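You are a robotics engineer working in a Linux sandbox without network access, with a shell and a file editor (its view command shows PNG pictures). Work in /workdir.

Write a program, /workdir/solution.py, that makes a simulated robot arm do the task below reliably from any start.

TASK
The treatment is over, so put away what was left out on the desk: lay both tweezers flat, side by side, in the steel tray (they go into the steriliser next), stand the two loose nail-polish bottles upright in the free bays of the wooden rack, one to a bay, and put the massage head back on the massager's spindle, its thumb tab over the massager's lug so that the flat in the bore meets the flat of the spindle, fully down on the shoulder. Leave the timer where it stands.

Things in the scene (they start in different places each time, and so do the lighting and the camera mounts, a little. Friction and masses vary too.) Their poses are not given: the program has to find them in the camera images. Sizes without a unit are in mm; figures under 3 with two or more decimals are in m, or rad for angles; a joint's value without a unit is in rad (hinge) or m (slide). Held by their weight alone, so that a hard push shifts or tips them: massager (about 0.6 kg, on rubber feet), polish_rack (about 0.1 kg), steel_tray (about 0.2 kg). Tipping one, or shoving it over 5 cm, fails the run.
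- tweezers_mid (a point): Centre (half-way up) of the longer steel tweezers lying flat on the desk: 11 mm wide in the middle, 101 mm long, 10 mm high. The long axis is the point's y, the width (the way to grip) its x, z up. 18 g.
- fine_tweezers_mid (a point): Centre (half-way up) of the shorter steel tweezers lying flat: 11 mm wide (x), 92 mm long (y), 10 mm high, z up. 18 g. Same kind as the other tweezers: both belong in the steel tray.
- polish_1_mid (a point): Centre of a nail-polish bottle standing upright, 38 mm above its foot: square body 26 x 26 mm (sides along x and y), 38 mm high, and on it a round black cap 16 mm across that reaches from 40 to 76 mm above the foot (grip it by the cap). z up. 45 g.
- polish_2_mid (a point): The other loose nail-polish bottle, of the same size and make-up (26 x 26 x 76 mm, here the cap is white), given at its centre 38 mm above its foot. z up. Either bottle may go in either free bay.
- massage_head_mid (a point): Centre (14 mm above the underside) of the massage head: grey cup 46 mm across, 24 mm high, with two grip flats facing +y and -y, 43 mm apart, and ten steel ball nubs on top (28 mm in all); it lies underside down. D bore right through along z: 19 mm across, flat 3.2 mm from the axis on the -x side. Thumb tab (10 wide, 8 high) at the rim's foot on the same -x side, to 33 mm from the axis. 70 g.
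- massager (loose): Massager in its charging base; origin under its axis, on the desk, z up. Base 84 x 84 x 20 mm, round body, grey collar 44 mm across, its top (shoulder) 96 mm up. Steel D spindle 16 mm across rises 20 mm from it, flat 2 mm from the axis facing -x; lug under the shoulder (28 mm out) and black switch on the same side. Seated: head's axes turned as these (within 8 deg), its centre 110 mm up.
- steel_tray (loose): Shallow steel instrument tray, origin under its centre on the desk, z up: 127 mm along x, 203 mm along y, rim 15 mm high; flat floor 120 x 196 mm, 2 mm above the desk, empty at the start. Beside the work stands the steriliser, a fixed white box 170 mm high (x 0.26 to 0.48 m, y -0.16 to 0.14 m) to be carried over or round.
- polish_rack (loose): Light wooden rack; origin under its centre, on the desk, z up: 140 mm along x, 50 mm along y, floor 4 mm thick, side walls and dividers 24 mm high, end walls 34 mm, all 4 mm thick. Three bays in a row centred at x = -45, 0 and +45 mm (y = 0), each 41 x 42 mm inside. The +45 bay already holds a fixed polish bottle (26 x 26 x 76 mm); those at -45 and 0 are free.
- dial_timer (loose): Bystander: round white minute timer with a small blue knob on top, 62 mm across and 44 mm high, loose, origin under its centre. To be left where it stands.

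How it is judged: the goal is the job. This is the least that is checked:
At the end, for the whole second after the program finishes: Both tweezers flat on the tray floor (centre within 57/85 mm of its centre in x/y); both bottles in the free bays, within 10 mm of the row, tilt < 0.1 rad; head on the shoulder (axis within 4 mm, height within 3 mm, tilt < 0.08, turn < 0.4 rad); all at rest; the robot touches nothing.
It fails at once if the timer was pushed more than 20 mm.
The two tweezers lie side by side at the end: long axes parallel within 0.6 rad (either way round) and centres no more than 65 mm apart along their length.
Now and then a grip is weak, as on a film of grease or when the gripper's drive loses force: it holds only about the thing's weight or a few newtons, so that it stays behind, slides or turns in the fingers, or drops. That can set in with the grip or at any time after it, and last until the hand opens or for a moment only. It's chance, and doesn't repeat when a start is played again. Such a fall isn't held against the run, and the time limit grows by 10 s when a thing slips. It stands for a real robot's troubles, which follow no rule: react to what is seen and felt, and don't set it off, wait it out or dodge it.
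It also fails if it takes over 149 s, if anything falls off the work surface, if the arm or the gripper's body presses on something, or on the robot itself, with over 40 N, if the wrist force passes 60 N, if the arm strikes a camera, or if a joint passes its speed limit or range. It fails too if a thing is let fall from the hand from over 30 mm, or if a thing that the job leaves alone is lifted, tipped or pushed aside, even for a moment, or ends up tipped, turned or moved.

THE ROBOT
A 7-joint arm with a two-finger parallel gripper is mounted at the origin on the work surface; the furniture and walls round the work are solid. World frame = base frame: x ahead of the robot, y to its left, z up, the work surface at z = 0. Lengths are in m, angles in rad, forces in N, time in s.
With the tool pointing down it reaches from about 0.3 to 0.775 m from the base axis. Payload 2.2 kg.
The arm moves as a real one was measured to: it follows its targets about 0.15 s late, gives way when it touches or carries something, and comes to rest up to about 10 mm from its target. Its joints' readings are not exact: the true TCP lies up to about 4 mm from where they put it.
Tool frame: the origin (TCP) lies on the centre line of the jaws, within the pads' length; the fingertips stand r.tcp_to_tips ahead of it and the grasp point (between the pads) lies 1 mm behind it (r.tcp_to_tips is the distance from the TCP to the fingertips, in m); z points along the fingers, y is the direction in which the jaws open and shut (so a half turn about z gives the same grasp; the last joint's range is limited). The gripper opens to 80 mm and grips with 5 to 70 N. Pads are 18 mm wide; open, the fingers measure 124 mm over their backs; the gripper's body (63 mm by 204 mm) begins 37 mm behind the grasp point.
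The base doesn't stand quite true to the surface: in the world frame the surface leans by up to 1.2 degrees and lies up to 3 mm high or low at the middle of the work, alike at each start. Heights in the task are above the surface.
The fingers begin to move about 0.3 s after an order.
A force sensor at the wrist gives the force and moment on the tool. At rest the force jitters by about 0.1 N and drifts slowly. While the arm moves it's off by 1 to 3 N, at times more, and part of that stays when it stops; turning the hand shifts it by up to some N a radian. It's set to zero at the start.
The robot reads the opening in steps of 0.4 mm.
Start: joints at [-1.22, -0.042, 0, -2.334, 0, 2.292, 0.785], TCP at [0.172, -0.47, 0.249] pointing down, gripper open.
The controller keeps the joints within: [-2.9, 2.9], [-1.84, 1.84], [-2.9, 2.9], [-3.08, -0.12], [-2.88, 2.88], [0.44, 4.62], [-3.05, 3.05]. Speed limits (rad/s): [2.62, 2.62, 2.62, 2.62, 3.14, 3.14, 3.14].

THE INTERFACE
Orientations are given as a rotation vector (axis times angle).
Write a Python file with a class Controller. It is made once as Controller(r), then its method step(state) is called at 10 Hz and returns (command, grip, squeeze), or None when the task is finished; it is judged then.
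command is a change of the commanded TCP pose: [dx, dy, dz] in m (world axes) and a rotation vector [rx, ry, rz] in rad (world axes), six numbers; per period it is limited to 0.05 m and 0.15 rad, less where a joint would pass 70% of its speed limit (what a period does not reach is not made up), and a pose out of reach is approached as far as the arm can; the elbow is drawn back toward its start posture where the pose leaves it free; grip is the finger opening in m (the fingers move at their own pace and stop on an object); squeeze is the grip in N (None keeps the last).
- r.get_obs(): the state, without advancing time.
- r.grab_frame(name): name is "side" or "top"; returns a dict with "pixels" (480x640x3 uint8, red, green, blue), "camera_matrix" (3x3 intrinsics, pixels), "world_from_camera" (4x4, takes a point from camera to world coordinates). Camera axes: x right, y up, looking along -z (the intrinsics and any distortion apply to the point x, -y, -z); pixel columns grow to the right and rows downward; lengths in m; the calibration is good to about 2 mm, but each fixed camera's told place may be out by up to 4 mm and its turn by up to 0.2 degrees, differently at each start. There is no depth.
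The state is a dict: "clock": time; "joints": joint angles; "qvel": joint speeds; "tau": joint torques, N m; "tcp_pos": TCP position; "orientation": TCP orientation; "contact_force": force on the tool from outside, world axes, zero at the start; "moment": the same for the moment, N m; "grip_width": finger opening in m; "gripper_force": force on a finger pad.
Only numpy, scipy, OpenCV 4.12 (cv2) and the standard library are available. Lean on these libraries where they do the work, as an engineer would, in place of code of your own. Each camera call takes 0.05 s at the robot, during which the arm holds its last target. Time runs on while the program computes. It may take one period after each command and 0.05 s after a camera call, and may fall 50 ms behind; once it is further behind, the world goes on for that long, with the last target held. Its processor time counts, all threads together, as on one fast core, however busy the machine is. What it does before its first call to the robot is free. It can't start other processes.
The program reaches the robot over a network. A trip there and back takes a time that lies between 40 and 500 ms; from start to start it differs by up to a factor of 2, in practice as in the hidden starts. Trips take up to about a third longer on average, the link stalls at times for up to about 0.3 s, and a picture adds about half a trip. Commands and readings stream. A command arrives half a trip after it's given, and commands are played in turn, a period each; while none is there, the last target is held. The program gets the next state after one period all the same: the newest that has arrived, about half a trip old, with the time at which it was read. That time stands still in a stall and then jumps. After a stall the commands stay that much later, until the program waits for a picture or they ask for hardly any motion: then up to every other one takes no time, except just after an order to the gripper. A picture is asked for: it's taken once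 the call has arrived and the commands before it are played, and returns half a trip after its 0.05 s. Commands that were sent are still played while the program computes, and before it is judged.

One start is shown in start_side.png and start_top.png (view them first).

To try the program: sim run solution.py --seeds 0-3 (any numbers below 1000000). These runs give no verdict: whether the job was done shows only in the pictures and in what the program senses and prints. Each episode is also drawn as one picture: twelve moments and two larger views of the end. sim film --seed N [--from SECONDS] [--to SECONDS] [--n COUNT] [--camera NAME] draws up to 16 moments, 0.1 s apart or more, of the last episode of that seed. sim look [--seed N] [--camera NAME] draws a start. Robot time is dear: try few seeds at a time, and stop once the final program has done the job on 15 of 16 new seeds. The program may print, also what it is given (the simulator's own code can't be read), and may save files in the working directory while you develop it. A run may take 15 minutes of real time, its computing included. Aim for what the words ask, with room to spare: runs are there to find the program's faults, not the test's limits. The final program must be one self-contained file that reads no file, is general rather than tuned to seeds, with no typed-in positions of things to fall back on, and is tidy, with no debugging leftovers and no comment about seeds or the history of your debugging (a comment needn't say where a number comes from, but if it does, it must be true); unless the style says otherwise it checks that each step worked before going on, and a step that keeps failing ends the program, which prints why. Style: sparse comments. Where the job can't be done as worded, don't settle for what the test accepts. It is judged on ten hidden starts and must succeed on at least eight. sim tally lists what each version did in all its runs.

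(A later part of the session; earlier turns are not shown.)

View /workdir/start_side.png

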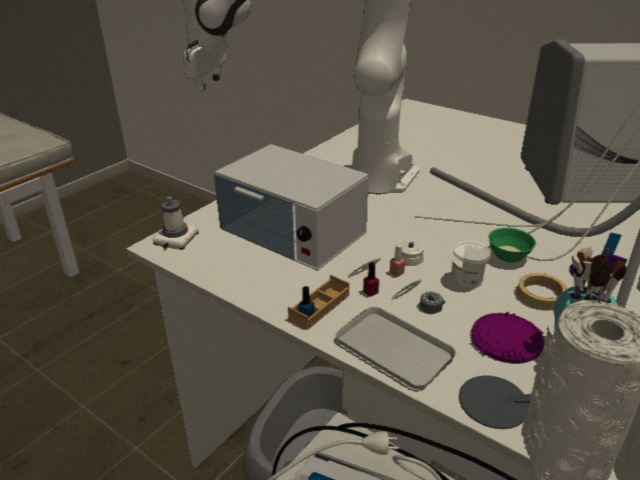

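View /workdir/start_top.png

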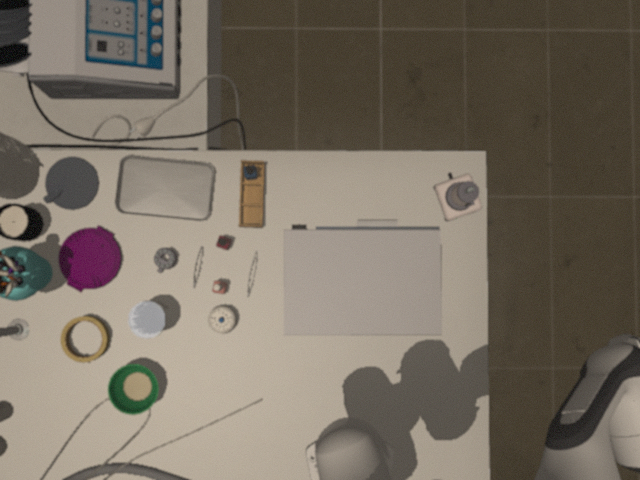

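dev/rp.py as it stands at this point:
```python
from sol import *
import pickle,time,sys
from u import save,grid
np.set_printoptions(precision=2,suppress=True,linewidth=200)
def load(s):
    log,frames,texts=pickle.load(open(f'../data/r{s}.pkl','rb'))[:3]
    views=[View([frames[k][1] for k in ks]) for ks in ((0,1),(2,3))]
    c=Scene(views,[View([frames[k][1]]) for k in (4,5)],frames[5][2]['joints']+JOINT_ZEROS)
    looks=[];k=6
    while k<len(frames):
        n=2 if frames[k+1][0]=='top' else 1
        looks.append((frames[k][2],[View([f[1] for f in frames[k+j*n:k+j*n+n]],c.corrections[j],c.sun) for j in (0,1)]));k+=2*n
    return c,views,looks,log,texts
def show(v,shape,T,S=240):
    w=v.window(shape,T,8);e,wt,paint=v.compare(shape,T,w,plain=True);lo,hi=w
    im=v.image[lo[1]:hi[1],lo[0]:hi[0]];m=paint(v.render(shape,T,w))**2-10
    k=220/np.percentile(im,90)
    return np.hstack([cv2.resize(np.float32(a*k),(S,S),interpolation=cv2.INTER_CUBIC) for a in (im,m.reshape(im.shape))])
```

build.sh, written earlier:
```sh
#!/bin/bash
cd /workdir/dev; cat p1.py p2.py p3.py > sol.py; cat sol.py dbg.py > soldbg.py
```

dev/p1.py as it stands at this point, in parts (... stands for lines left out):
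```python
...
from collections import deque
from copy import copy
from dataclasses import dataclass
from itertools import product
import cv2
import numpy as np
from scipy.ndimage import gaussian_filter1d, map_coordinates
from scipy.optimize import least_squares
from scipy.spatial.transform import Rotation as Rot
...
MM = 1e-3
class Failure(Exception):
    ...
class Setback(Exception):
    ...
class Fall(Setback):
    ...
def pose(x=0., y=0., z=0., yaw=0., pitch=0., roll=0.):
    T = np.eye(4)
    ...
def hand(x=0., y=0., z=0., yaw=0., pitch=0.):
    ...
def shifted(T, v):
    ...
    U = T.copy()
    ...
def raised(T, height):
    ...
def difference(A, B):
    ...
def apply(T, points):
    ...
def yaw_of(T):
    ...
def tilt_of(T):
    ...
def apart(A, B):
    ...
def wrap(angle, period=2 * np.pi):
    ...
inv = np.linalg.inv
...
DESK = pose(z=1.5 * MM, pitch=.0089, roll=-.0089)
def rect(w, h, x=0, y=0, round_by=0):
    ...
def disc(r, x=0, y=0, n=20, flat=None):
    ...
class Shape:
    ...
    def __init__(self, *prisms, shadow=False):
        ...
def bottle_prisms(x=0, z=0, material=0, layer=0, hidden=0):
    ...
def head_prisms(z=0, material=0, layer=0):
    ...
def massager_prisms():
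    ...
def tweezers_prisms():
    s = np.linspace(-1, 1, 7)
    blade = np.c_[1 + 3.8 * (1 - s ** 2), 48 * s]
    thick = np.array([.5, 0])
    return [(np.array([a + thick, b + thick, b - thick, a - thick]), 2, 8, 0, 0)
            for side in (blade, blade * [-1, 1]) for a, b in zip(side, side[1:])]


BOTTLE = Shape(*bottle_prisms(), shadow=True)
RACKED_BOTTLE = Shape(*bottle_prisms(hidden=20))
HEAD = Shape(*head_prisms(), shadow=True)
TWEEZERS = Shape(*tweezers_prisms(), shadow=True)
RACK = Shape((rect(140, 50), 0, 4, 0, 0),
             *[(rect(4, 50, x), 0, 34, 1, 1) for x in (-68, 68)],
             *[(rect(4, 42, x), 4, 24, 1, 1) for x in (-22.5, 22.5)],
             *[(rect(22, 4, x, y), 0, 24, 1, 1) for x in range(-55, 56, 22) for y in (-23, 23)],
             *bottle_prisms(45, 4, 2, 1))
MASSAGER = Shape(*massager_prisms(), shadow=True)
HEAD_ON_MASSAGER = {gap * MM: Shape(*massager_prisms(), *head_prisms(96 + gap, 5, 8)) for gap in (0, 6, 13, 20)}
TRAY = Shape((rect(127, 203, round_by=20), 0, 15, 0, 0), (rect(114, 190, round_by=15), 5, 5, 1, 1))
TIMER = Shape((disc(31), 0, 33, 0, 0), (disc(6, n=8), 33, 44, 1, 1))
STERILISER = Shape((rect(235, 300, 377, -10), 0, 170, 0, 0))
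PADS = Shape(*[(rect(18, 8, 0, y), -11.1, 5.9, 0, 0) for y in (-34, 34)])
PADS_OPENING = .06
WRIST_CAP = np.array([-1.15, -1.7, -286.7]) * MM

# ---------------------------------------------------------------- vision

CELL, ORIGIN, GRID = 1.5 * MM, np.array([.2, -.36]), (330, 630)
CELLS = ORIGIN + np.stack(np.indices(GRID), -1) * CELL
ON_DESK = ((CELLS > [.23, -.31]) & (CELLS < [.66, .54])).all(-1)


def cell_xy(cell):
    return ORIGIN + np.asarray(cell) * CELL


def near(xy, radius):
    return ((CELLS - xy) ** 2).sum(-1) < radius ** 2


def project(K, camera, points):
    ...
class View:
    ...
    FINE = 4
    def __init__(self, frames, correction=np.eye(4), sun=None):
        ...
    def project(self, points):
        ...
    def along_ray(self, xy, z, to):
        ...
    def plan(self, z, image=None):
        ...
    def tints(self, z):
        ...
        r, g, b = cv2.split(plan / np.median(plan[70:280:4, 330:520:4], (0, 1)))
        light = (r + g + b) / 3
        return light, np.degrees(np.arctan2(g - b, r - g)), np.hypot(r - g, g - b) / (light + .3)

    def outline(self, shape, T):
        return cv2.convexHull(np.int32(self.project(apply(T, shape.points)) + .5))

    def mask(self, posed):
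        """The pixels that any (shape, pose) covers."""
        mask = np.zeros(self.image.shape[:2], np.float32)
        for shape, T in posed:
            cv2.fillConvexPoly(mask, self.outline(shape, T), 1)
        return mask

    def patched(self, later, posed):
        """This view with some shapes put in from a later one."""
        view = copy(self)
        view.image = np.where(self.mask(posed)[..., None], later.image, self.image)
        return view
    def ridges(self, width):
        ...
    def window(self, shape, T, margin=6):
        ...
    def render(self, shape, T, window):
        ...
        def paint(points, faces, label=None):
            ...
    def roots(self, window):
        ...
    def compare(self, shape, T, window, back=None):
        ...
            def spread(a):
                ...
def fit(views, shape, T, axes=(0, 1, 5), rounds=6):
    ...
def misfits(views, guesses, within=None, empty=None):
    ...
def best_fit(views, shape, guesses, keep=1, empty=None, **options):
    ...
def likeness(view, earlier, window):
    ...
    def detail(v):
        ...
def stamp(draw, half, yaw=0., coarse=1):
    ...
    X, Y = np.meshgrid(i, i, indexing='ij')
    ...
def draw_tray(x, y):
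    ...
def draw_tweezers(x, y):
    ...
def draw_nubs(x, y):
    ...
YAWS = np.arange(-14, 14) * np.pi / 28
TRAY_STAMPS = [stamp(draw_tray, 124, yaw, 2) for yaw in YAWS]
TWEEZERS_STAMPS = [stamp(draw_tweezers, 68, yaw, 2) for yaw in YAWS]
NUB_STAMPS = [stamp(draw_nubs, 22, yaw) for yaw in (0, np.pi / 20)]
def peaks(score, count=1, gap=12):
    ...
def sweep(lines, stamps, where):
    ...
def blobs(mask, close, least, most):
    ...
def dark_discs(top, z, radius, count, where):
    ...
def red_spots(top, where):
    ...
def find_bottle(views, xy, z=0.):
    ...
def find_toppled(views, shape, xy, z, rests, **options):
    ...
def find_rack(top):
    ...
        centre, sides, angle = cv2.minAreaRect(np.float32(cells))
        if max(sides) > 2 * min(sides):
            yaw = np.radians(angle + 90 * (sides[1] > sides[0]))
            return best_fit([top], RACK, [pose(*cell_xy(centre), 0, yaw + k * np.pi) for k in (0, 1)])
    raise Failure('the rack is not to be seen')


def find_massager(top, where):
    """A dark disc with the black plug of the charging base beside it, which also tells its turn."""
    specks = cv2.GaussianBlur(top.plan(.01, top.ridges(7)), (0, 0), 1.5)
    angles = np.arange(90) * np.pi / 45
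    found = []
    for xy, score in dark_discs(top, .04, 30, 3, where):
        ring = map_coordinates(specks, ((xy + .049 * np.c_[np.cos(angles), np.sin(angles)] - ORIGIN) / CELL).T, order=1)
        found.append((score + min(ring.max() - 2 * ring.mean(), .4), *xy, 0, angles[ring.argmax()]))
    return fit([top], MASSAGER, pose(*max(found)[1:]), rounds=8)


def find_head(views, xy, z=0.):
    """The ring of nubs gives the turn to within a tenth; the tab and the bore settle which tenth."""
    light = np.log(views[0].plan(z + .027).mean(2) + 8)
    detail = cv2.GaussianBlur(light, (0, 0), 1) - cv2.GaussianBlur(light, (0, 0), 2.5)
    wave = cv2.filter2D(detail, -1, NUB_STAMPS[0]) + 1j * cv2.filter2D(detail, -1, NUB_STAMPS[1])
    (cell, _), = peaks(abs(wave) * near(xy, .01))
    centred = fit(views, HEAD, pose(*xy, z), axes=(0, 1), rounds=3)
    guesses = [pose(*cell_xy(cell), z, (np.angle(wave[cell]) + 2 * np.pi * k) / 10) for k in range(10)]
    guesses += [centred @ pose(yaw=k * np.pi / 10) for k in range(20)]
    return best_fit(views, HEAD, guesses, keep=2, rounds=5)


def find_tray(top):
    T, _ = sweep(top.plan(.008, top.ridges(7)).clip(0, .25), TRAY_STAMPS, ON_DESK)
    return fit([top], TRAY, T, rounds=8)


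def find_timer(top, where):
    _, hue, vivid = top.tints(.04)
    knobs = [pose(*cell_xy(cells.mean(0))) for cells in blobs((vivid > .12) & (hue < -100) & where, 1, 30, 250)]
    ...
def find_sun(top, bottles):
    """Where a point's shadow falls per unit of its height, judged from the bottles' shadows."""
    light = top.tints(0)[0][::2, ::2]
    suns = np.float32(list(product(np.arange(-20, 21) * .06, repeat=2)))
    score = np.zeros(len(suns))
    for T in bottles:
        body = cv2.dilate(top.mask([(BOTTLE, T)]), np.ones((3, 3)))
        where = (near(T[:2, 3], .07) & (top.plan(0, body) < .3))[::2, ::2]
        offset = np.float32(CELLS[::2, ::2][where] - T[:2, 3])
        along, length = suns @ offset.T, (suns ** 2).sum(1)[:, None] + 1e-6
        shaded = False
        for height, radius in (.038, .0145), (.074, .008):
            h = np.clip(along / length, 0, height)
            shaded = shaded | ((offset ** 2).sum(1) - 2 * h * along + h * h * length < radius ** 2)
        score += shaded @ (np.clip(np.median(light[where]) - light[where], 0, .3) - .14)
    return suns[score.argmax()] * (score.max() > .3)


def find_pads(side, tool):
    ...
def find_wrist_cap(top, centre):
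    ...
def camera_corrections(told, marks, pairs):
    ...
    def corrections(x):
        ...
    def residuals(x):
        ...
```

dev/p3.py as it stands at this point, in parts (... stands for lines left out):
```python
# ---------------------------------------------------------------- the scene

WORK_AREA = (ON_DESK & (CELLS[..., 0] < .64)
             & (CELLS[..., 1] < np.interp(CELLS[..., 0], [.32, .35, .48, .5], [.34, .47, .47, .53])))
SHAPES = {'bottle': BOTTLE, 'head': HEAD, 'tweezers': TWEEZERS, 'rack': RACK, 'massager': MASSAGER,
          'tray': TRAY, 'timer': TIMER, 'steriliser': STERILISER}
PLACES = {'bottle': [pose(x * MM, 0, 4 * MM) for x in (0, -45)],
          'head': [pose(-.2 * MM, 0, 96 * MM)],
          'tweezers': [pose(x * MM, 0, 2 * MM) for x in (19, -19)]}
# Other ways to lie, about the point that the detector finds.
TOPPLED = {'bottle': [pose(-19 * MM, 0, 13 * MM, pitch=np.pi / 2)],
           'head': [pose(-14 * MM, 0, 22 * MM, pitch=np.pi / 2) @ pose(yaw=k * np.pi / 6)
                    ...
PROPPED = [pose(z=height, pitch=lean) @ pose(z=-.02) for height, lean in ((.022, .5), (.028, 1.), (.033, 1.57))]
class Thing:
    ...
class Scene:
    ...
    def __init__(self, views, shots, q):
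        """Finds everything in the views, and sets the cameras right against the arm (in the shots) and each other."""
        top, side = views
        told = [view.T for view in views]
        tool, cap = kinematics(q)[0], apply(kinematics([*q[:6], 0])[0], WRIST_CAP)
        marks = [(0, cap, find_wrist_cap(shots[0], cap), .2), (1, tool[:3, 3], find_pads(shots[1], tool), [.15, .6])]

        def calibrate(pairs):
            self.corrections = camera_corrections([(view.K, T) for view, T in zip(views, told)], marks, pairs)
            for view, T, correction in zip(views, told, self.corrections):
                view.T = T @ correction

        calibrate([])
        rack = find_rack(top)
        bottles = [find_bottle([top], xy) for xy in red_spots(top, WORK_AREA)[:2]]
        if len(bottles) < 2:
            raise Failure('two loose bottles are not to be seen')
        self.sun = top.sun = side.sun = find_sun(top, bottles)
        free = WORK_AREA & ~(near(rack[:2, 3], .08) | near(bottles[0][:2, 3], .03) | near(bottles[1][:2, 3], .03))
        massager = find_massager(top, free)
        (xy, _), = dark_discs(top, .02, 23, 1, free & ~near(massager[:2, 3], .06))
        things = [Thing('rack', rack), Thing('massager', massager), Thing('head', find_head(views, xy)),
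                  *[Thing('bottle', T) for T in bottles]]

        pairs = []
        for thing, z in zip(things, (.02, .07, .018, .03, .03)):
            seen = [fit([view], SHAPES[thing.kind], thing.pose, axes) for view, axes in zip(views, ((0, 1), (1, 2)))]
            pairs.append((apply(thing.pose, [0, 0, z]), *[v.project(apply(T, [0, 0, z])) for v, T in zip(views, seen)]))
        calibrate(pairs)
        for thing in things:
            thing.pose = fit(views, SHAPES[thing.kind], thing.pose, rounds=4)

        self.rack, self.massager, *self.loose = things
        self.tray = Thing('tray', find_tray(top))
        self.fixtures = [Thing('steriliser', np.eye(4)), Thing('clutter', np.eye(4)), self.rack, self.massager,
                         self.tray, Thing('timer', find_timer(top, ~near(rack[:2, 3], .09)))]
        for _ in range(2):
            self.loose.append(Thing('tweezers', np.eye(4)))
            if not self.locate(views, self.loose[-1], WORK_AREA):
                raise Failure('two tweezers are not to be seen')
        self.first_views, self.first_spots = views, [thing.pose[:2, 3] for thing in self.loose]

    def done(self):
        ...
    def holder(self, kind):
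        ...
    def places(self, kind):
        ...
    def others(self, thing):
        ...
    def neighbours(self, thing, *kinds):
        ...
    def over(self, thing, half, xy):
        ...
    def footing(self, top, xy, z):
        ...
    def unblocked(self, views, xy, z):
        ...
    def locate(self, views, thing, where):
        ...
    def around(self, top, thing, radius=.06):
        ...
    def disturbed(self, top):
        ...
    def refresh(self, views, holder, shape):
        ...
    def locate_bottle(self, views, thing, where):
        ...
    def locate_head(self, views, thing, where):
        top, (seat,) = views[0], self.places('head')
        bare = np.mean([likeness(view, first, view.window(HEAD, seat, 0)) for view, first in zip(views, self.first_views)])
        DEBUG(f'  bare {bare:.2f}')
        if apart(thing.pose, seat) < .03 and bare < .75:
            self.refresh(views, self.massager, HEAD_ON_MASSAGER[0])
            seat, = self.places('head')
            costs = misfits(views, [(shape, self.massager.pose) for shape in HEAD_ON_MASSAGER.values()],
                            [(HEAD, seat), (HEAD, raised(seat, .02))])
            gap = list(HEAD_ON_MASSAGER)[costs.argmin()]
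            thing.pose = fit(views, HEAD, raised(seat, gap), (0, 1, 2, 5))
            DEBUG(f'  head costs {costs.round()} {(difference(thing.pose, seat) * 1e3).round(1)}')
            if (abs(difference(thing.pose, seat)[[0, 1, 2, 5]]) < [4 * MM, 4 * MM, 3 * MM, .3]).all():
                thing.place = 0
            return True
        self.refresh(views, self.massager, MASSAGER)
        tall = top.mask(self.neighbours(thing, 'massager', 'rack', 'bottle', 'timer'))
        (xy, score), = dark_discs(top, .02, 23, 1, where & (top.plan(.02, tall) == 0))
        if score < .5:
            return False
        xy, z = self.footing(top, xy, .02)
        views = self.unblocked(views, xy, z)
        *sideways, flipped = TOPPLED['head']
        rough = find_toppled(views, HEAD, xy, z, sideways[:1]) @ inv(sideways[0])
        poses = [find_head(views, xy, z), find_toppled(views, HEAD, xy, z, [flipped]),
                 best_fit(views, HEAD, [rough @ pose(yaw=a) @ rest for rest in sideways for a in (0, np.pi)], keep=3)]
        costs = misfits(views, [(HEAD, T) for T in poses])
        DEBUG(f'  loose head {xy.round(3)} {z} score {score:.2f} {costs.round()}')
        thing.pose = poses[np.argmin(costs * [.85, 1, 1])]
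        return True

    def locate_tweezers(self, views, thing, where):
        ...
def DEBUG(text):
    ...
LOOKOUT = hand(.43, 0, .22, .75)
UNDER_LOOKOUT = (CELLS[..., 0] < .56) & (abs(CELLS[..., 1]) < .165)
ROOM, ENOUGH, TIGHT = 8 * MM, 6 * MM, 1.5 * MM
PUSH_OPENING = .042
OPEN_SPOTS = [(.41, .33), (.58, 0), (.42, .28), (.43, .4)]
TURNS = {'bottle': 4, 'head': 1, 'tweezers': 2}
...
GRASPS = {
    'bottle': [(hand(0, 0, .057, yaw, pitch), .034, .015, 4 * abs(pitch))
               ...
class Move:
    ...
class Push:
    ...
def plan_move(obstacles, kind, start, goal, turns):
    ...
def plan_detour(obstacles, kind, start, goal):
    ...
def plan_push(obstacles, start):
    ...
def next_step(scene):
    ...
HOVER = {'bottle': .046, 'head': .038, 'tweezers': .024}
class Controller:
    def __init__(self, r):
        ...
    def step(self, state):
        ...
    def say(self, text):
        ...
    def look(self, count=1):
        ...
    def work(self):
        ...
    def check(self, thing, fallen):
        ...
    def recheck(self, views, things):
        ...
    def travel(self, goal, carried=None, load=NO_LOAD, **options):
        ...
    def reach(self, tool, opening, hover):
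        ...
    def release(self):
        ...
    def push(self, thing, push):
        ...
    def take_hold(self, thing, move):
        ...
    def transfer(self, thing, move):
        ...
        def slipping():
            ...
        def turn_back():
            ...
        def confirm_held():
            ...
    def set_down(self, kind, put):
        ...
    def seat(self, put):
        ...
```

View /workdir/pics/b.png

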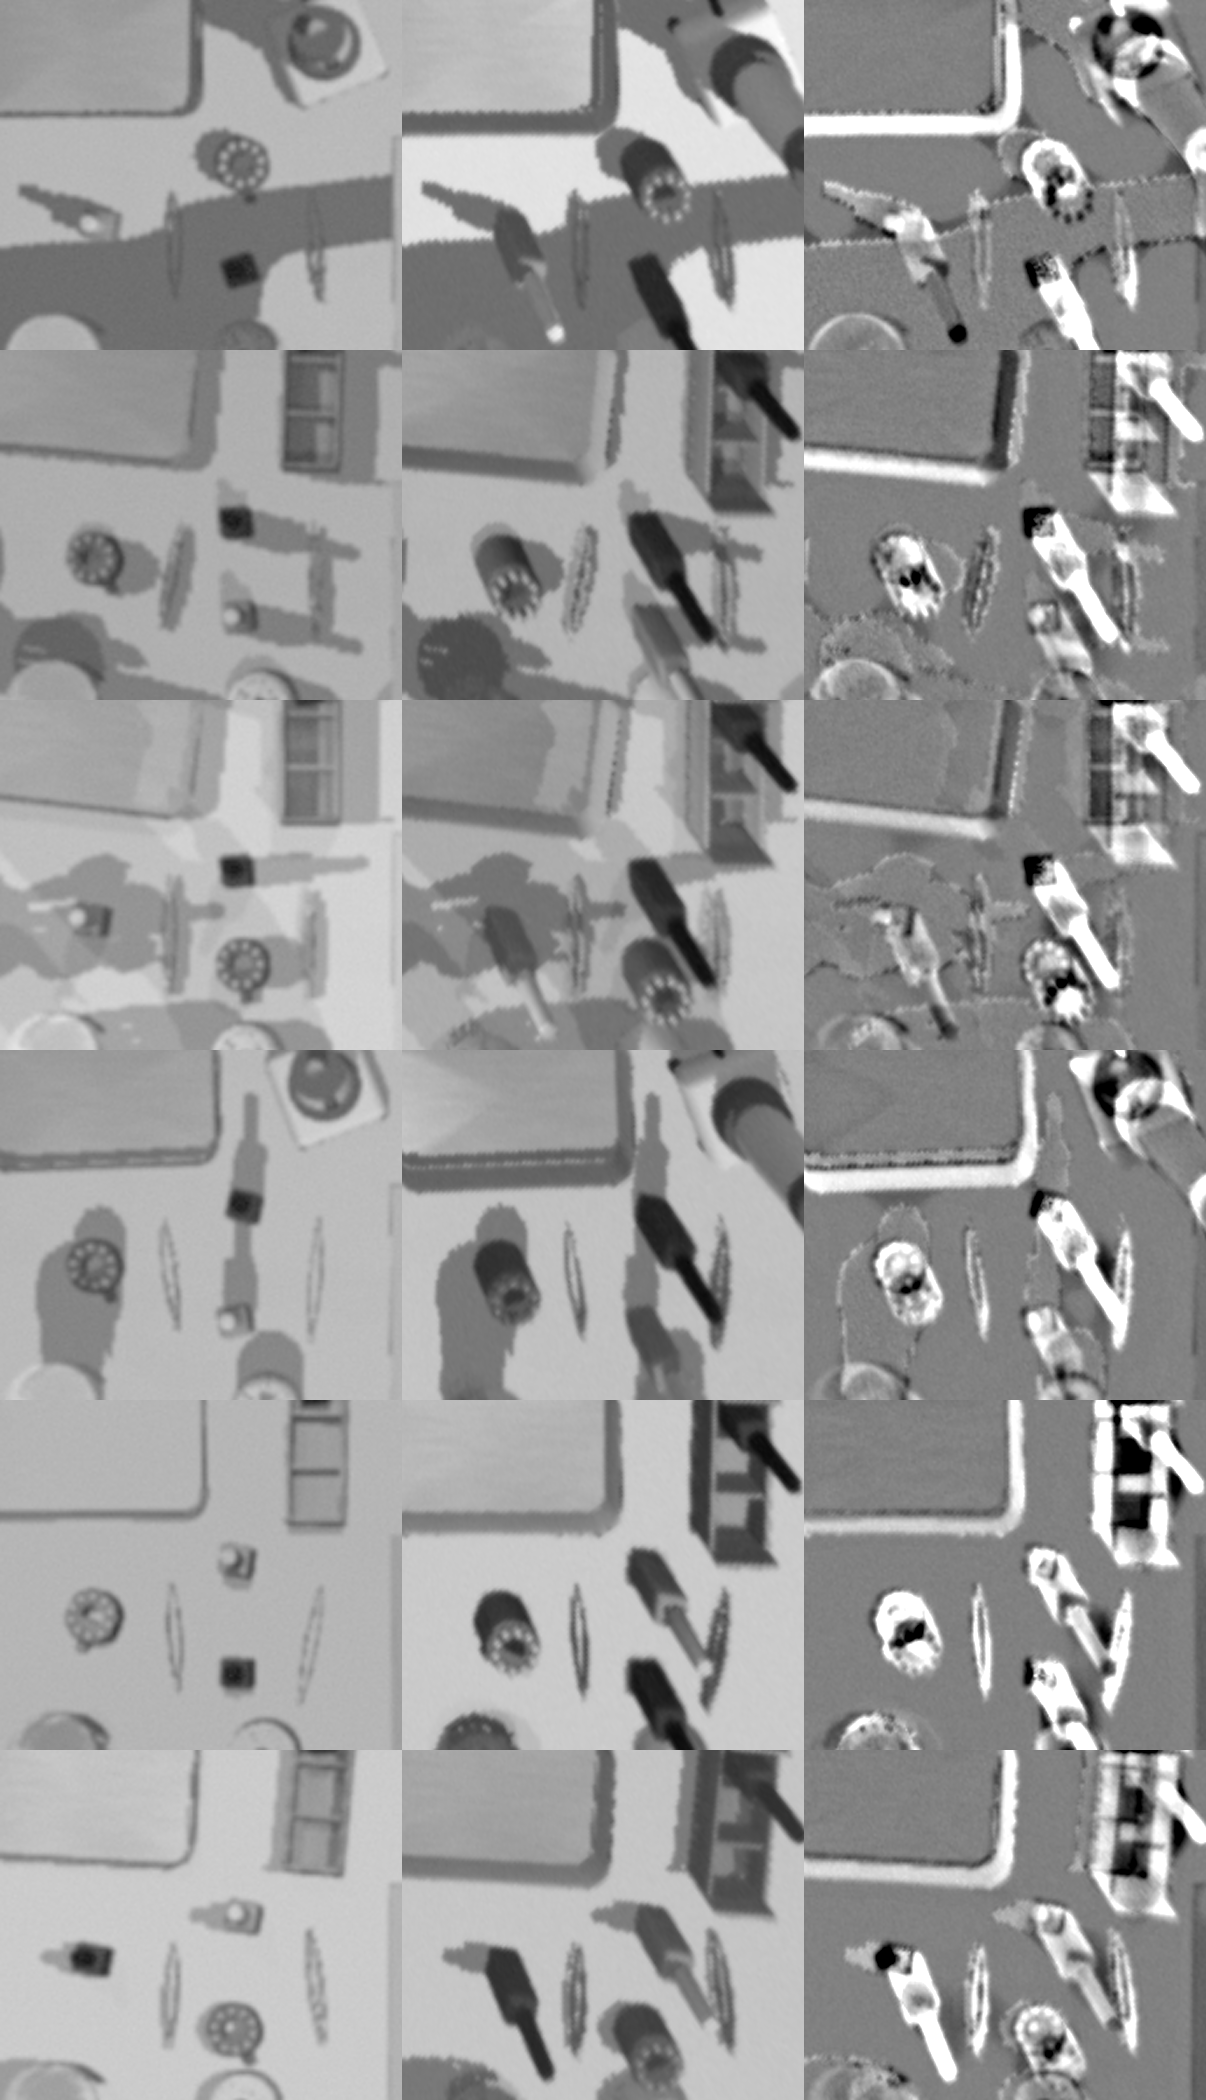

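```bash
cd /workdir/dev && cat > t21.py <<'E'
from rp import *
from multiprocessing import Pool
D=pickle.load(open('sc.pkl','rb'))
def smap(lines,stamps,where):
    lines=cv2.resize(np.float32(lines),None,fx=.5,fy=.5,interpolation=cv2.INTER_AREA)
    return (np.array([cv2.filter2D(lines,-1,s) for s in stamps])*where[::2,::2]).max(0)
def clean(view,im,things):
    return im*(1-cv2.dilate(view.mask([(SHAPES[o.kind],o.pose) for o in things]),np.ones((5,5))))
def one(s):
    c=D[s];top,side=c.first_views
    known=[c.fixtures[0],c.rack,c.massager,c.fixtures[5],*c.loose[1:3]]
    true=near([.555,.405],.04)[::2,::2];far=~near([.555,.405],.06)[::2,::2]
    out={}
    for name,lines in {'old':top.plan(.008,top.ridges(7)).clip(0,.25),
        **{f'm{w}c{cl}':top.plan(.008,clean(top,top.ridges(w),known)).clip(0,cl) for w in (7,11) for cl in (.08,.15,.25)},
        **{f'both{w}':sum(v.plan(.008,clean(v,v.ridges(w),known)).clip(0,.12) for v in (top,side)) for w in (7,11)}}.items():
        m=smap(lines,TRAY_STAMPS,ON_DESK);out[name]=m[far].max()/m[true].max()
    return out
if __name__=='__main__':
    R=Pool(4).map(one,list(D))
    for k in R[0]:
        v=np.array([r[k] for r in R]);o=np.argsort(-v)[:4];print(k,np.median(v).round(2),[(list(D)[i],round(float(v[i]),2)) for i in o])
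E
OMP_NUM_THREADS=1 python3 t21.py
cat > t22.py <<'E'
from rp import *
from multiprocessing import Pool
D=pickle.load(open('sc.pkl','rb'))
def one(s):
    c=D[s];top,side=c.first_views
    free=WORK_AREA&~(near(c.rack.pose[:2,3],.08)|near(c.loose[1].pose[:2,3],.03)|near(c.loose[2].pose[:2,3],.03))
    out={}
    # massager candidates
    cand=dark_discs(top,.04,30,3,free)
    tm=c.massager.pose[:2,3]
    angles=np.arange(90)*np.pi/45
    light=np.log(top.image.mean(2)+8)
    for name,im in {'ridge7':top.ridges(7),'ridge11':top.ridges(11),'dark':-light,'dark+ridge':top.ridges(9)-light}.items():
        sp=cv2.GaussianBlur(top.plan(.01,np.float32(im)),(0,0),1.5)
        xy=min(cand,key=lambda t:np.linalg.norm(t[0]-tm))[0]
        for nm,p in (('',xy),('fit',tm)):
            ring=map_coordinates(sp,((p+.049*np.c_[np.cos(angles),np.sin(angles)]-ORIGIN)/CELL).T,order=1)
            if name.startswith('dark'): ring=ring-np.minimum(np.roll(ring,5),np.roll(ring,-5))*.5-np.maximum(np.roll(ring,5),np.roll(ring,-5))*.5
            t=abs(wrap(angles))<.6
            out['yaw '+name+nm]=ring[~t].max()/ring[t].max()
    ts=[sc for xy,sc in cand if np.linalg.norm(xy-tm)<.02];out['mass disc']=max([sc for xy,sc in cand if np.linalg.norm(xy-tm)>=.02])/ts[0]
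    spots=[np.array(p) for p in ((.403,.391),(.446,.27),(.356,.27))]
    th=max(spots,key=lambda p:min(np.linalg.norm(p-b.pose[:2,3]) for b in c.loose[1:3]))
    where=free&~near(tm,.06);true=near(th,.022)
    out['head disc']=dark_discs(top,.02,23,1,where&~near(th,.03))[0][1]/dark_discs(top,.02,23,1,true)[0][1]
    l=np.log(top.plan(.027).mean(2)+8);det=cv2.GaussianBlur(l,(0,0),1)-cv2.GaussianBlur(l,(0,0),2.5)
    wave=abs(cv2.filter2D(det,-1,NUB_STAMPS[0])+1j*cv2.filter2D(det,-1,NUB_STAMPS[1]))
    out['head wave']=wave[where&~near(th,.03)].max()/wave[true].max()
    cs=dark_discs(top,.02,23,4,where);sc=np.array([v*wave[near(xy,.006)].max() for xy,v in cs]);t=np.array([np.linalg.norm(xy-th)<.022 for xy,_ in cs])
    out['head both']=sc[~t].max()/sc[t].max() if t.any() else 9
    out['head rank']=np.argmax(t)
    return out
if __name__=='__main__':
    R=Pool(4).map(one,list(D))
    for k in R[0]:
        v=np.array([r[k] for r in R]);o=np.argsort(-v)[:5];print(k,np.median(v).round(2),[(list(D)[i],round(float(v[i]),2)) for i in o])
E
OMP_NUM_THREADS=1 python3 t22.py
```

```text
old 0.5 [(111, 1.04), (25, 0.88), (58, 0.84), (45, 0.81)]
m7c0.08 0.43 [(25, 0.62), (52, 0.52), (111, 0.5), (56, 0.49)]
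m7c0.15 0.42 [(25, 0.64), (56, 0.53), (44, 0.53), (111, 0.51)]
m7c0.25 0.43 [(111, 0.74), (25, 0.67), (56, 0.58), (44, 0.57)]
m11c0.08 0.46 [(52, 0.54), (2, 0.54), (47, 0.52), (7, 0.52)]
m11c0.15 0.45 [(25, 0.55), (29, 0.52), (58, 0.5), (52, 0.5)]
m11c0.25 0.44 [(25, 0.59), (29, 0.55), (58, 0.54), (26, 0.5)]
both7 0.44 [(25, 0.59), (44, 0.54), (56, 0.54), (23, 0.51)]
both11 0.45 [(25, 0.58), (52, 0.53), (2, 0.53), (56, 0.5)]
yaw ridge7 0.48 [(24, 1.62), (31, 1.47), (52, 0.95), (1, 0.89), (27, 0.84)]
yaw ridge7fit 0.38 [(31, 1.67), (20, 0.59), (46, 0.55), (49, 0.51), (17, 0.51)]
yaw ridge11 0.49 [(24, 1.48), (31, 1.48), (1, 0.94), (27, 0.9), (45, 0.83)]
yaw ridge11fit 0.4 [(31, 1.67), (20, 0.61), (17, 0.58), (45, 0.53), (28, 0.53)]
yaw dark 0.44 [(24, 2.09), (31, 1.71), (1, 1.13), (27, 1.02), (52, 0.86)]
yaw darkfit 0.31 [(31, 2.03), (20, 0.52), (17, 0.45), (27, 0.41), (35, 0.4)]
yaw dark+ridge 0.44 [(24, 1.98), (31, 1.68), (1, 1.05), (27, 0.97), (52, 0.94)]
yaw dark+ridgefit 0.31 [(31, 1.96), (20, 0.55), (17, 0.45), (46, 0.41), (27, 0.41)]
mass disc 0.92 [(23, 1.18), (2, 1.16), (30, 1.11), (50, 1.09), (31, 1.07)]
head disc 0.67 [(111, 1.03), (25, 0.98), (20, 0.88), (23, 0.83), (45, 0.83)]
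head wave 1.19 [(43, 2.48), (40, 2.1), (51, 2.09), (3, 2.04), (55, 1.72)]
head both 0.21 [(51, 0.5), (2, 0.5), (40, 0.48), (8, 0.46), (27, 0.46)]
head rank 0.0 [(111, 1.0), (0, 0.0), (2, 0.0), (1, 0.0), (5, 0.0)]
```

```bash
cd /workdir/dev && cat > t23.py <<'E'
from rp import *
from multiprocessing import Pool
D=pickle.load(open('sc.pkl','rb'))
BODYS=Shape((disc(31),20,32,0,0),(disc(24),32,96,0,0),(disc(9),96,116,0,0))
def one(s):
    c=D[s];top,side=c.first_views
    spots=[np.array(p) for p in ((.403,.391),(.446,.27),(.356,.27))]
    th=max(spots,key=lambda p:min(np.linalg.norm(p-b.pose[:2,3]) for b in c.loose[1:3]))
    free=WORK_AREA&~(near(c.rack.pose[:2,3],.08)|near(c.loose[1].pose[:2,3],.03)|near(c.loose[2].pose[:2,3],.03)|near(th,.04))
    out={};tm=c.massager.pose[:2,3]
    cand=dark_discs(top,.04,30,3,free);t=np.array([np.linalg.norm(xy-tm)<.02 for xy,_ in cand])
    sc=np.array([v for _,v in cand]);out['disc']=sc[~t].max()/sc[t].max()
    for z,r in ((.05,26),(.06,26),(.04,27),(.03,30)):
        cd=dark_discs(top,z,r,3,free);tt=np.array([np.linalg.norm(xy-tm)<.02 for xy,_ in cd]);sc2=np.array([v for _,v in cd]);out[f'disc{z}{r}']=sc2[~tt].max()/sc2[tt].max() if tt.any() else 9
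        out[f'err{z}{r}']=min(np.linalg.norm(xy-tm) for xy,_ in cd)*1e3
    light=np.log(top.plan(.01).mean(2)+8)
    # small dark blob: darker than the median of its surroundings
    for name,blob in {'dog':cv2.GaussianBlur(light,(0,0),5)-cv2.GaussianBlur(light,(0,0),1.5),
                      'med':cv2.medianBlur(np.uint8(light*40),15)/40-cv2.GaussianBlur(light,(0,0),1.5)}.items():
        res=[]
        for xy,v in cand:
            body=top.plan(.01,cv2.dilate(top.mask([(BODYS,pose(*xy))]),np.ones((5,5))))>0
            ann=near(xy,.056)&~near(xy,.041)&~body
            pk=peaks(blob*ann,3,10)
            res.append([(wrap(np.arctan2(*(cell_xy(cell)-xy)[::-1])),p) for cell,p in pk])
        r=res[np.argmax(t)];out['yaw '+name]=max(p for a,p in r if abs(a)>.7)/max([p for a,p in r if abs(a)<.7]+[1e-3])
        out['plug '+name]=-r[0][1]
        s2=np.array([v*x[0][1] for (_,v),x in zip(cand,res)]);out['both '+name]=s2[~t].max()/s2[t].max()
    return out
if __name__=='__main__':
    R=Pool(4).map(one,list(D))
    for k in R[0]:
        v=np.array([r[k] for r in R]);o=np.argsort(-v)[:5];print(k,np.median(v).round(2),[(list(D)[i],round(float(v[i]),2)) for i in o])
E
OMP_NUM_THREADS=1 python3 t23.py
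cat > t24.py <<'E'
from rp import *
D=pickle.load(open('sc.pkl','rb'));ims=[]
for s in (24,31,1,27,52,20,17,45,23,2,30,50):
    c=D[s];top,side=c.first_views
    ims.append(np.hstack([cv2.resize(v.image[lo[1]:hi[1],lo[0]:hi[0]]*200/np.percentile(v.image,90),(220,220),interpolation=cv2.INTER_CUBIC) for v in (top,side) for lo,hi in [v.window(MASSAGER,c.massager.pose,10)]]))
save('b',grid(ims,3))
E
python3 t24.py
```

View /workdir/pics/b.png

```text
disc 0.67 [(20, 1.07), (23, 1.04), (52, 1.01), (2, 0.83), (111, 0.81)]
disc0.0526 0.75 [(23, 9.0), (20, 9.0), (111, 1.19), (52, 1.12), (2, 0.96)]
err0.0526 9.97 [(23, 522.74), (20, 145.56), (1, 12.29), (24, 12.2), (50, 11.98)]
disc0.0626 0.75 [(23, 9.0), (20, 9.0), (111, 1.15), (52, 1.11), (2, 0.96)]
err0.0626 11.44 [(23, 522.74), (20, 145.94), (1, 15.63), (28, 15.17), (49, 14.49)]
disc0.0427 0.74 [(23, 9.0), (20, 9.0), (52, 1.09), (111, 1.07), (2, 0.94)]
err0.0427 7.31 [(23, 524.01), (20, 145.56), (28, 9.78), (52, 8.98), (1, 8.95)]
disc0.0330 0.67 [(20, 1.08), (23, 1.06), (52, 1.01), (2, 0.84), (111, 0.81)]
err0.0330 2.09 [(24, 3.9), (52, 3.61), (1, 3.54), (28, 3.48), (43, 3.29)]
yaw dog 0.39 [(31, 0.7), (1, 0.58), (27, 0.57), (24, 0.55), (49, 0.54)]
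plug dog -0.59 [(59, -0.43), (41, -0.44), (54, -0.45), (17, -0.46), (34, -0.46)]
both dog 0.08 [(23, 0.74), (52, 0.74), (38, 0.62), (40, 0.59), (56, 0.48)]
yaw med 0.39 [(31, 0.77), (1, 0.61), (27, 0.59), (24, 0.56), (28, 0.54)]
plug med -0.73 [(59, -0.54), (41, -0.55), (17, -0.56), (21, -0.57), (54, -0.57)]
both med 0.07 [(23, 0.79), (52, 0.78), (38, 0.62), (40, 0.59), (20, 0.51)]
```

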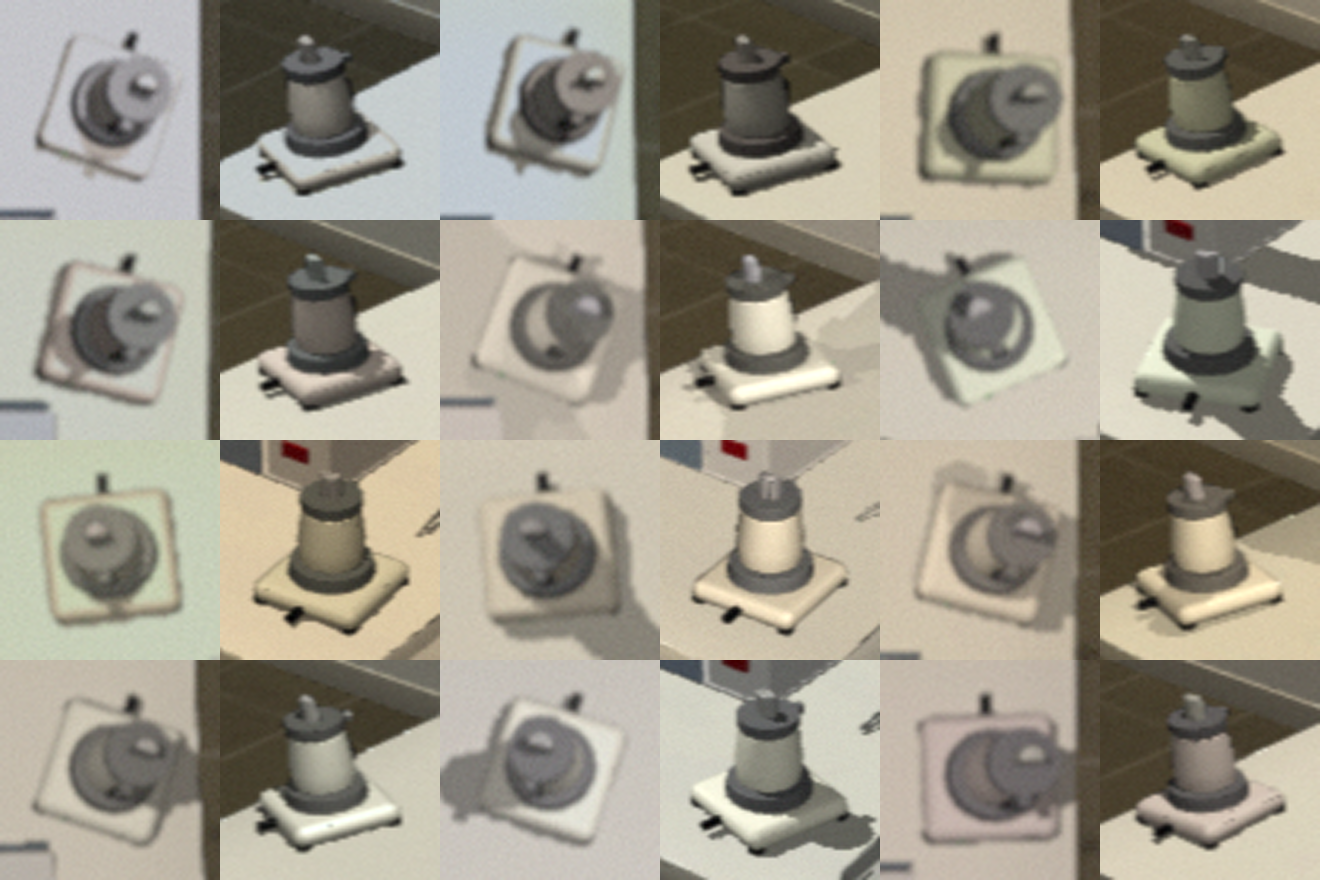

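```bash
cd /workdir/dev && cat > t23.py <<'E'
from rp import *
from multiprocessing import Pool
D=pickle.load(open('sc.pkl','rb'))
BODYS=Shape((disc(31),20,32,0,0),(disc(24),32,96,0,0),(disc(9),96,116,0,0))
def one(s):
    c=D[s];top,side=c.first_views
    spots=[np.array(p) for p in ((.403,.391),(.446,.27),(.356,.27))]
    th=max(spots,key=lambda p:min(np.linalg.norm(p-b.pose[:2,3]) for b in c.loose[1:3]))
    known=[c.fixtures[0],c.rack,c.fixtures[5],*c.loose[1:3]]
    taken=top.plan(.02,top.mask([(SHAPES[o.kind],o.pose) for o in known]))>0
    out={};tm=c.massager.pose[:2,3]
    light=np.log(top.plan(.01).mean(2)+8)
    blob=cv2.GaussianBlur(light,(0,0),5)-cv2.GaussianBlur(light,(0,0),1.5)
    cov=top.plan(.01,cv2.dilate(top.mask([(SHAPES[o.kind],o.pose) for o in known]),np.ones((5,5))))>0
    for nm,free in (('',WORK_AREA&~taken),('nohead',WORK_AREA&~taken&~near(th,.04))):
        cand=dark_discs(top,.03,30,6,free);t=np.array([np.linalg.norm(xy-tm)<.02 for xy,_ in cand]);out['rank'+nm]=np.argmax(t)
        res=[]
        for xy,v in cand:
            body=top.plan(.01,cv2.dilate(top.mask([(BODYS,pose(*xy))]),np.ones((5,5))))>0
            ann=near(xy,.053)&~near(xy,.043)&~body&~cov&ON_DESK
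            pk=peaks(blob*ann,3,10)
            res.append([(wrap(np.arctan2(*(cell_xy(cell)-xy)[::-1])),p) for cell,p in pk])
        r=res[np.argmax(t)];out['yaw'+nm]=max(p for a,p in r if abs(a)>.7)/max([p for a,p in r if abs(a)<.7]+[1e-3])
        s2=np.array([v*x[0][1] for (_,v),x in zip(cand,res)]);out['both'+nm]=s2[~t].max()/s2[t].max()
        if out['both'+nm]>.55: print(s,nm,cand[np.argmax(s2*~t)])
    l=np.log(top.plan(.027).mean(2)+8);det=cv2.GaussianBlur(l,(0,0),1)-cv2.GaussianBlur(l,(0,0),2.5)
    wave=abs(cv2.filter2D(det,-1,NUB_STAMPS[0])+1j*cv2.filter2D(det,-1,NUB_STAMPS[1]))
    for nm,where in (('',WORK_AREA&~taken),('nomass',WORK_AREA&~taken&~near(tm,.06))):
        cs=dark_discs(top,.02,23,5,where);sc=np.array([v*wave[near(xy,.006)].max() for xy,v in cs]);t=np.array([np.linalg.norm(xy-th)<.022 for xy,_ in cs])
        out['head'+nm]=sc[~t].max()/sc[t].max() if t.any() else 9
    return out
if __name__=='__main__':
    R=Pool(4).map(one,list(D))
    for k in R[0]:
        v=np.array([r[k] for r in R]);o=np.argsort(-v)[:5];print(k,np.median(v).round(2),[(list(D)[i],round(float(v[i]),2)) for i in o])
E
OMP_NUM_THREADS=1 python3 t23.py
```

```text
28  (array([ 0.54, -0.21]), np.float32(0.4426242))
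28 nohead (array([ 0.54, -0.21]), np.float32(0.4426242))
rank 0.0 [(23, 2.0), (52, 2.0), (20, 1.0), (2, 1.0), (35, 1.0)]
yaw 0.37 [(31, 0.7), (1, 0.55), (24, 0.55), (28, 0.52), (49, 0.51)]
both 0.2 [(28, 0.58), (1, 0.53), (8, 0.53), (33, 0.5), (2, 0.42)]
ranknohead 0.0 [(23, 1.0), (20, 1.0), (52, 1.0), (0, 0.0), (5, 0.0)]
yawnohead 0.37 [(31, 0.7), (1, 0.55), (24, 0.55), (28, 0.52), (49, 0.51)]
bothnohead 0.21 [(28, 0.58), (111, 0.54), (1, 0.53), (8, 0.53), (33, 0.5)]
head 0.43 [(2, 0.86), (40, 0.85), (3, 0.76), (44, 0.75), (51, 0.68)]
headnomass 0.29 [(2, 0.86), (51, 0.68), (44, 0.55), (35, 0.53), (45, 0.53)]
```

```bash
cd /workdir/dev && python3 - <<'E'
s=open('p1.py').read()
old=s[s.index("def find_massager("):s.index("def find_head(")]
new='''def find_massager(top, posed):
    """A dark disc with the black plug of the charging base beside it, which also tells its turn."""
    light = cv2.GaussianBlur(np.log(top.plan(.01).mean(2) + 8), (0, 0), 1)
    angles, radii = np.arange(120) * np.pi / 60, np.arange(44, 54, 1.5) * MM
    rays = radii[:, None, None] * np.c_[np.cos(angles), np.sin(angles)]
    found = []
    for xy, score in dark_discs(top, .03, 30, 6, top.beside(posed, .03, 7)):
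        cells = ((xy + rays - ORIGIN) / CELL).T
        ring = map_coordinates(light, cells, order=1, mode='nearest').mean(1)
        seen = top.beside([*posed, (MASSAGER_BODY, pose(*xy))], .01, 5)
        plug = (np.minimum(np.roll(ring, 4), np.roll(ring, -4)) - ring) * map_coordinates(seen, cells, order=0).all(1)
        DEBUG((xy, score, angles, plug))
        found.append((score * plug.max(), *xy, 0, angles[plug.argmax()]))
    return fit([top], MASSAGER, pose(*max(found)[1:]), rounds=8)


def nub_waves(top, z):
    """How much each cell is the centre of a ring of ten nubs; the phase gives the ring's turn."""
    light = np.log(top.plan(z + .027).mean(2) + 8)
    detail = cv2.GaussianBlur(light, (0, 0), 1) - cv2.GaussianBlur(light, (0, 0), 2.5)
    return cv2.filter2D(detail, -1, NUB_STAMPS[0]) + 1j * cv2.filter2D(detail, -1, NUB_STAMPS[1])


def spot_head(top, posed):
    """Of the dark discs, shadows among them, the one that has nubs."""
    nubs = abs(nub_waves(top, 0))
    DEBUG([(xy, score * nubs[near(xy, .006)].max()) for xy, score in dark_discs(top, .02, 23, 5, top.beside(posed, .02, 17))])
    return max(dark_discs(top, .02, 23, 5, top.beside(posed, .02, 17)),
               key=lambda spot: spot[1] * nubs[near(spot[0], .006)].max())[0]


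'''
s=s.replace(old,new)
old=s[s.index("    light = np.log(views[0].plan(z + .027)"):s.index("    (cell, _), = peaks(abs(wave)")]
s=s.replace(old,"    wave = nub_waves(views[0], z)\n")
s=s.replace('''def find_tray(top):
    T, _ = sweep(top.plan(.008, top.ridges(7)).clip(0, .25), TRAY_STAMPS, ON_DESK)
''','''def find_tray(top, posed):
    T, _ = sweep(top.plan(.008, top.ridges(11)).clip(0, .15) * top.beside(posed, .008, 5), TRAY_STAMPS, ON_DESK)
''')
s=s.replace('''    def mask(self, posed):
        """The pixels that any (shape, pose) covers."""
        mask = np.zeros(self.image.shape[:2], np.float32)
        for shape, T in posed:
            cv2.fillConvexPoly(mask, self.outline(shape, T), 1)
        return mask
''','''    def mask(self, posed, grow=1):
        """The pixels that any (shape, pose) covers."""
        mask = np.zeros(self.image.shape[:2], np.float32)
        for shape, T in posed:
            cv2.fillConvexPoly(mask, self.outline(shape, T), 1)
        return cv2.dilate(mask, cv2.getStructuringElement(cv2.MORPH_ELLIPSE, (grow, grow)))

    def beside(self, posed, z, grow=1):
        """The cells of the work area that no (shape, pose) hides at height z."""
        return WORK_AREA & (self.plan(z, self.mask(posed, grow)) < .5)
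''')
s=s.replace('''        body = cv2.dilate(top.mask([(BOTTLE, T)]), np.ones((3, 3)))
        where = (near(T[:2, 3], .07) & (top.plan(0, body) < .3))[::2, ::2]
''','''        where = (near(T[:2, 3], .07) & (top.plan(0, top.mask([(BOTTLE, T)], 3)) < .3))[::2, ::2]
''')
s=s.replace('''MASSAGER = Shape(*massager_prisms(), shadow=True)
''','''MASSAGER = Shape(*massager_prisms(), shadow=True)
MASSAGER_BODY = Shape(*massager_prisms()[3:])
''')
wa='''WORK_AREA = (ON_DESK & (CELLS[..., 0] < .64)
             & (CELLS[..., 1] < np.interp(CELLS[..., 0], [.32, .35, .48, .5], [.34, .47, .47, .53])))
'''
s=s.replace("\n\n\ndef cell_xy","\n"+wa+"\n\ndef cell_xy")
open('p1.py','w').write(s)
s=open('p3.py').read()
s=s.replace(wa,"")
old=s[s.index("        free = WORK_AREA & ~(near(rack"):s.index("        things = [Thing('rack', rack)")]
new='''        timer = find_timer(top, ~near(rack[:2, 3], .09))
        posed = [(STERILISER, np.eye(4)), (RACK, rack), (TIMER, timer), *[(BOTTLE, T) for T in bottles]]
        massager = find_massager(top, posed)
        posed.append((MASSAGER, massager))
        xy = spot_head(top, posed)
'''
s=s.replace(old,new)
s=s.replace("find_tray(top))","find_tray(top, posed))").replace("Thing('timer', find_timer(top, ~near(rack[:2, 3], .09)))","Thing('timer', timer)")
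s=s.replace('''        tall = top.mask(self.neighbours(thing, 'massager', 'rack', 'bottle', 'timer'))
        (xy, score), = dark_discs(top, .02, 23, 1, where & (top.plan(.02, tall) == 0))
''','''        tall = self.neighbours(thing, 'massager', 'rack', 'bottle', 'timer')
        (xy, score), = dark_discs(top, .02, 23, 1, where & top.beside(tall, .02, 3))
''')
open('p3.py','w').write(s)
E
./build.sh; cat > t25.py <<'E'
from rp import *
import sol
from multiprocessing import Pool
def one(s):
    rec=[];sol.DEBUG=rec.append
    c,*_=load(s);out={}
    M=[r for r in rec if isinstance(r,tuple)];tm=c.massager.pose[:2,3]
    t=np.array([np.linalg.norm(m[0]-tm)<.015 for m in M]);sc=np.array([m[1]*m[3].max() for m in M]);out['mass']=sc[~t].max()/sc[t].max()
    _,_,a,p=M[np.argmax(t)];k=abs(wrap(a))<.6;out['yaw']=p[~k].max()/p[k].max();out['yawfit']=abs(wrap(a[p.argmax()]-yaw_of(c.massager.pose)))
    H=sorted([x[1] for x in [r for r in rec if isinstance(r,list)][0]]);out['head']=H[-2]/H[-1]
    out['headpos']=min(np.linalg.norm(c.loose[0].pose[:2,3]-p) for p in ((.403,.391),(.446,.27),(.356,.27)))*1e3
    out['headyaw']=abs(yaw_of(c.loose[0].pose));out['massyaw']=abs(yaw_of(c.massager.pose))
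    out['tray']=np.linalg.norm(c.tray.pose[:2,3]-[.555,.405])*1e3
    return out,c
if __name__=='__main__':
    S=[int(a) for a in sys.argv[1:]] or [0,1,2,3,5,6,7,8,16,17,111,*range(20,60)]
    R=Pool(4).map(one,S);pickle.dump(dict(zip(S,[r[1] for r in R])),open('sc.pkl','wb'));R=[r[0] for r in R]
    for k in R[0]:
        v=np.array([r[k] for r in R]);o=np.argsort(-v)[:5];print(k,np.median(v).round(2),[(S[i],round(float(v[i]),2)) for i in o])
E
OMP_NUM_THREADS=1 python3 t25.py
```

```text
mass 0.29 [(31, 0.88), (2, 0.77), (41, 0.75), (55, 0.66), (28, 0.59)]
yaw 0.18 [(57, inf), (41, inf), (31, 1.24), (55, 0.67), (28, 0.44)]
yawfit 0.03 [(23, 0.21), (28, 0.1), (27, 0.09), (46, 0.07), (39, 0.06)]
head 0.25 [(44, 0.59), (2, 0.58), (57, 0.56), (35, 0.49), (45, 0.45)]
headpos 4.55 [(47, 10.15), (33, 9.0), (23, 8.78), (32, 8.22), (59, 8.11)]
headyaw 0.28 [(43, 0.51), (8, 0.48), (1, 0.47), (23, 0.45), (17, 0.45)]
massyaw 0.24 [(41, 2.58), (57, 2.53), (31, 2.17), (49, 0.41), (59, 0.39)]
tray 11.01 [(25, 24.91), (56, 20.23), (31, 19.88), (8, 19.87), (46, 18.25)]
/workdir/dev/t25.py:9: RuntimeWarning: divide by zero encountered in scalar divide
  _,_,a,p=M[np.argmax(t)];k=abs(wrap(a))<.6;out['yaw']=p[~k].max()/p[k].max();out['yawfit']=abs(wrap(a[p.argmax()]-yaw_of(c.massager.pose)))
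/workdir/dev/t25.py:9: RuntimeWarning: divide by zero encountered in scalar divide
  _,_,a,p=M[np.argmax(t)];k=abs(wrap(a))<.6;out['yaw']=p[~k].max()/p[k].max();out['yawfit']=abs(wrap(a[p.argmax()]-yaw_of(c.massager.pose)))
```

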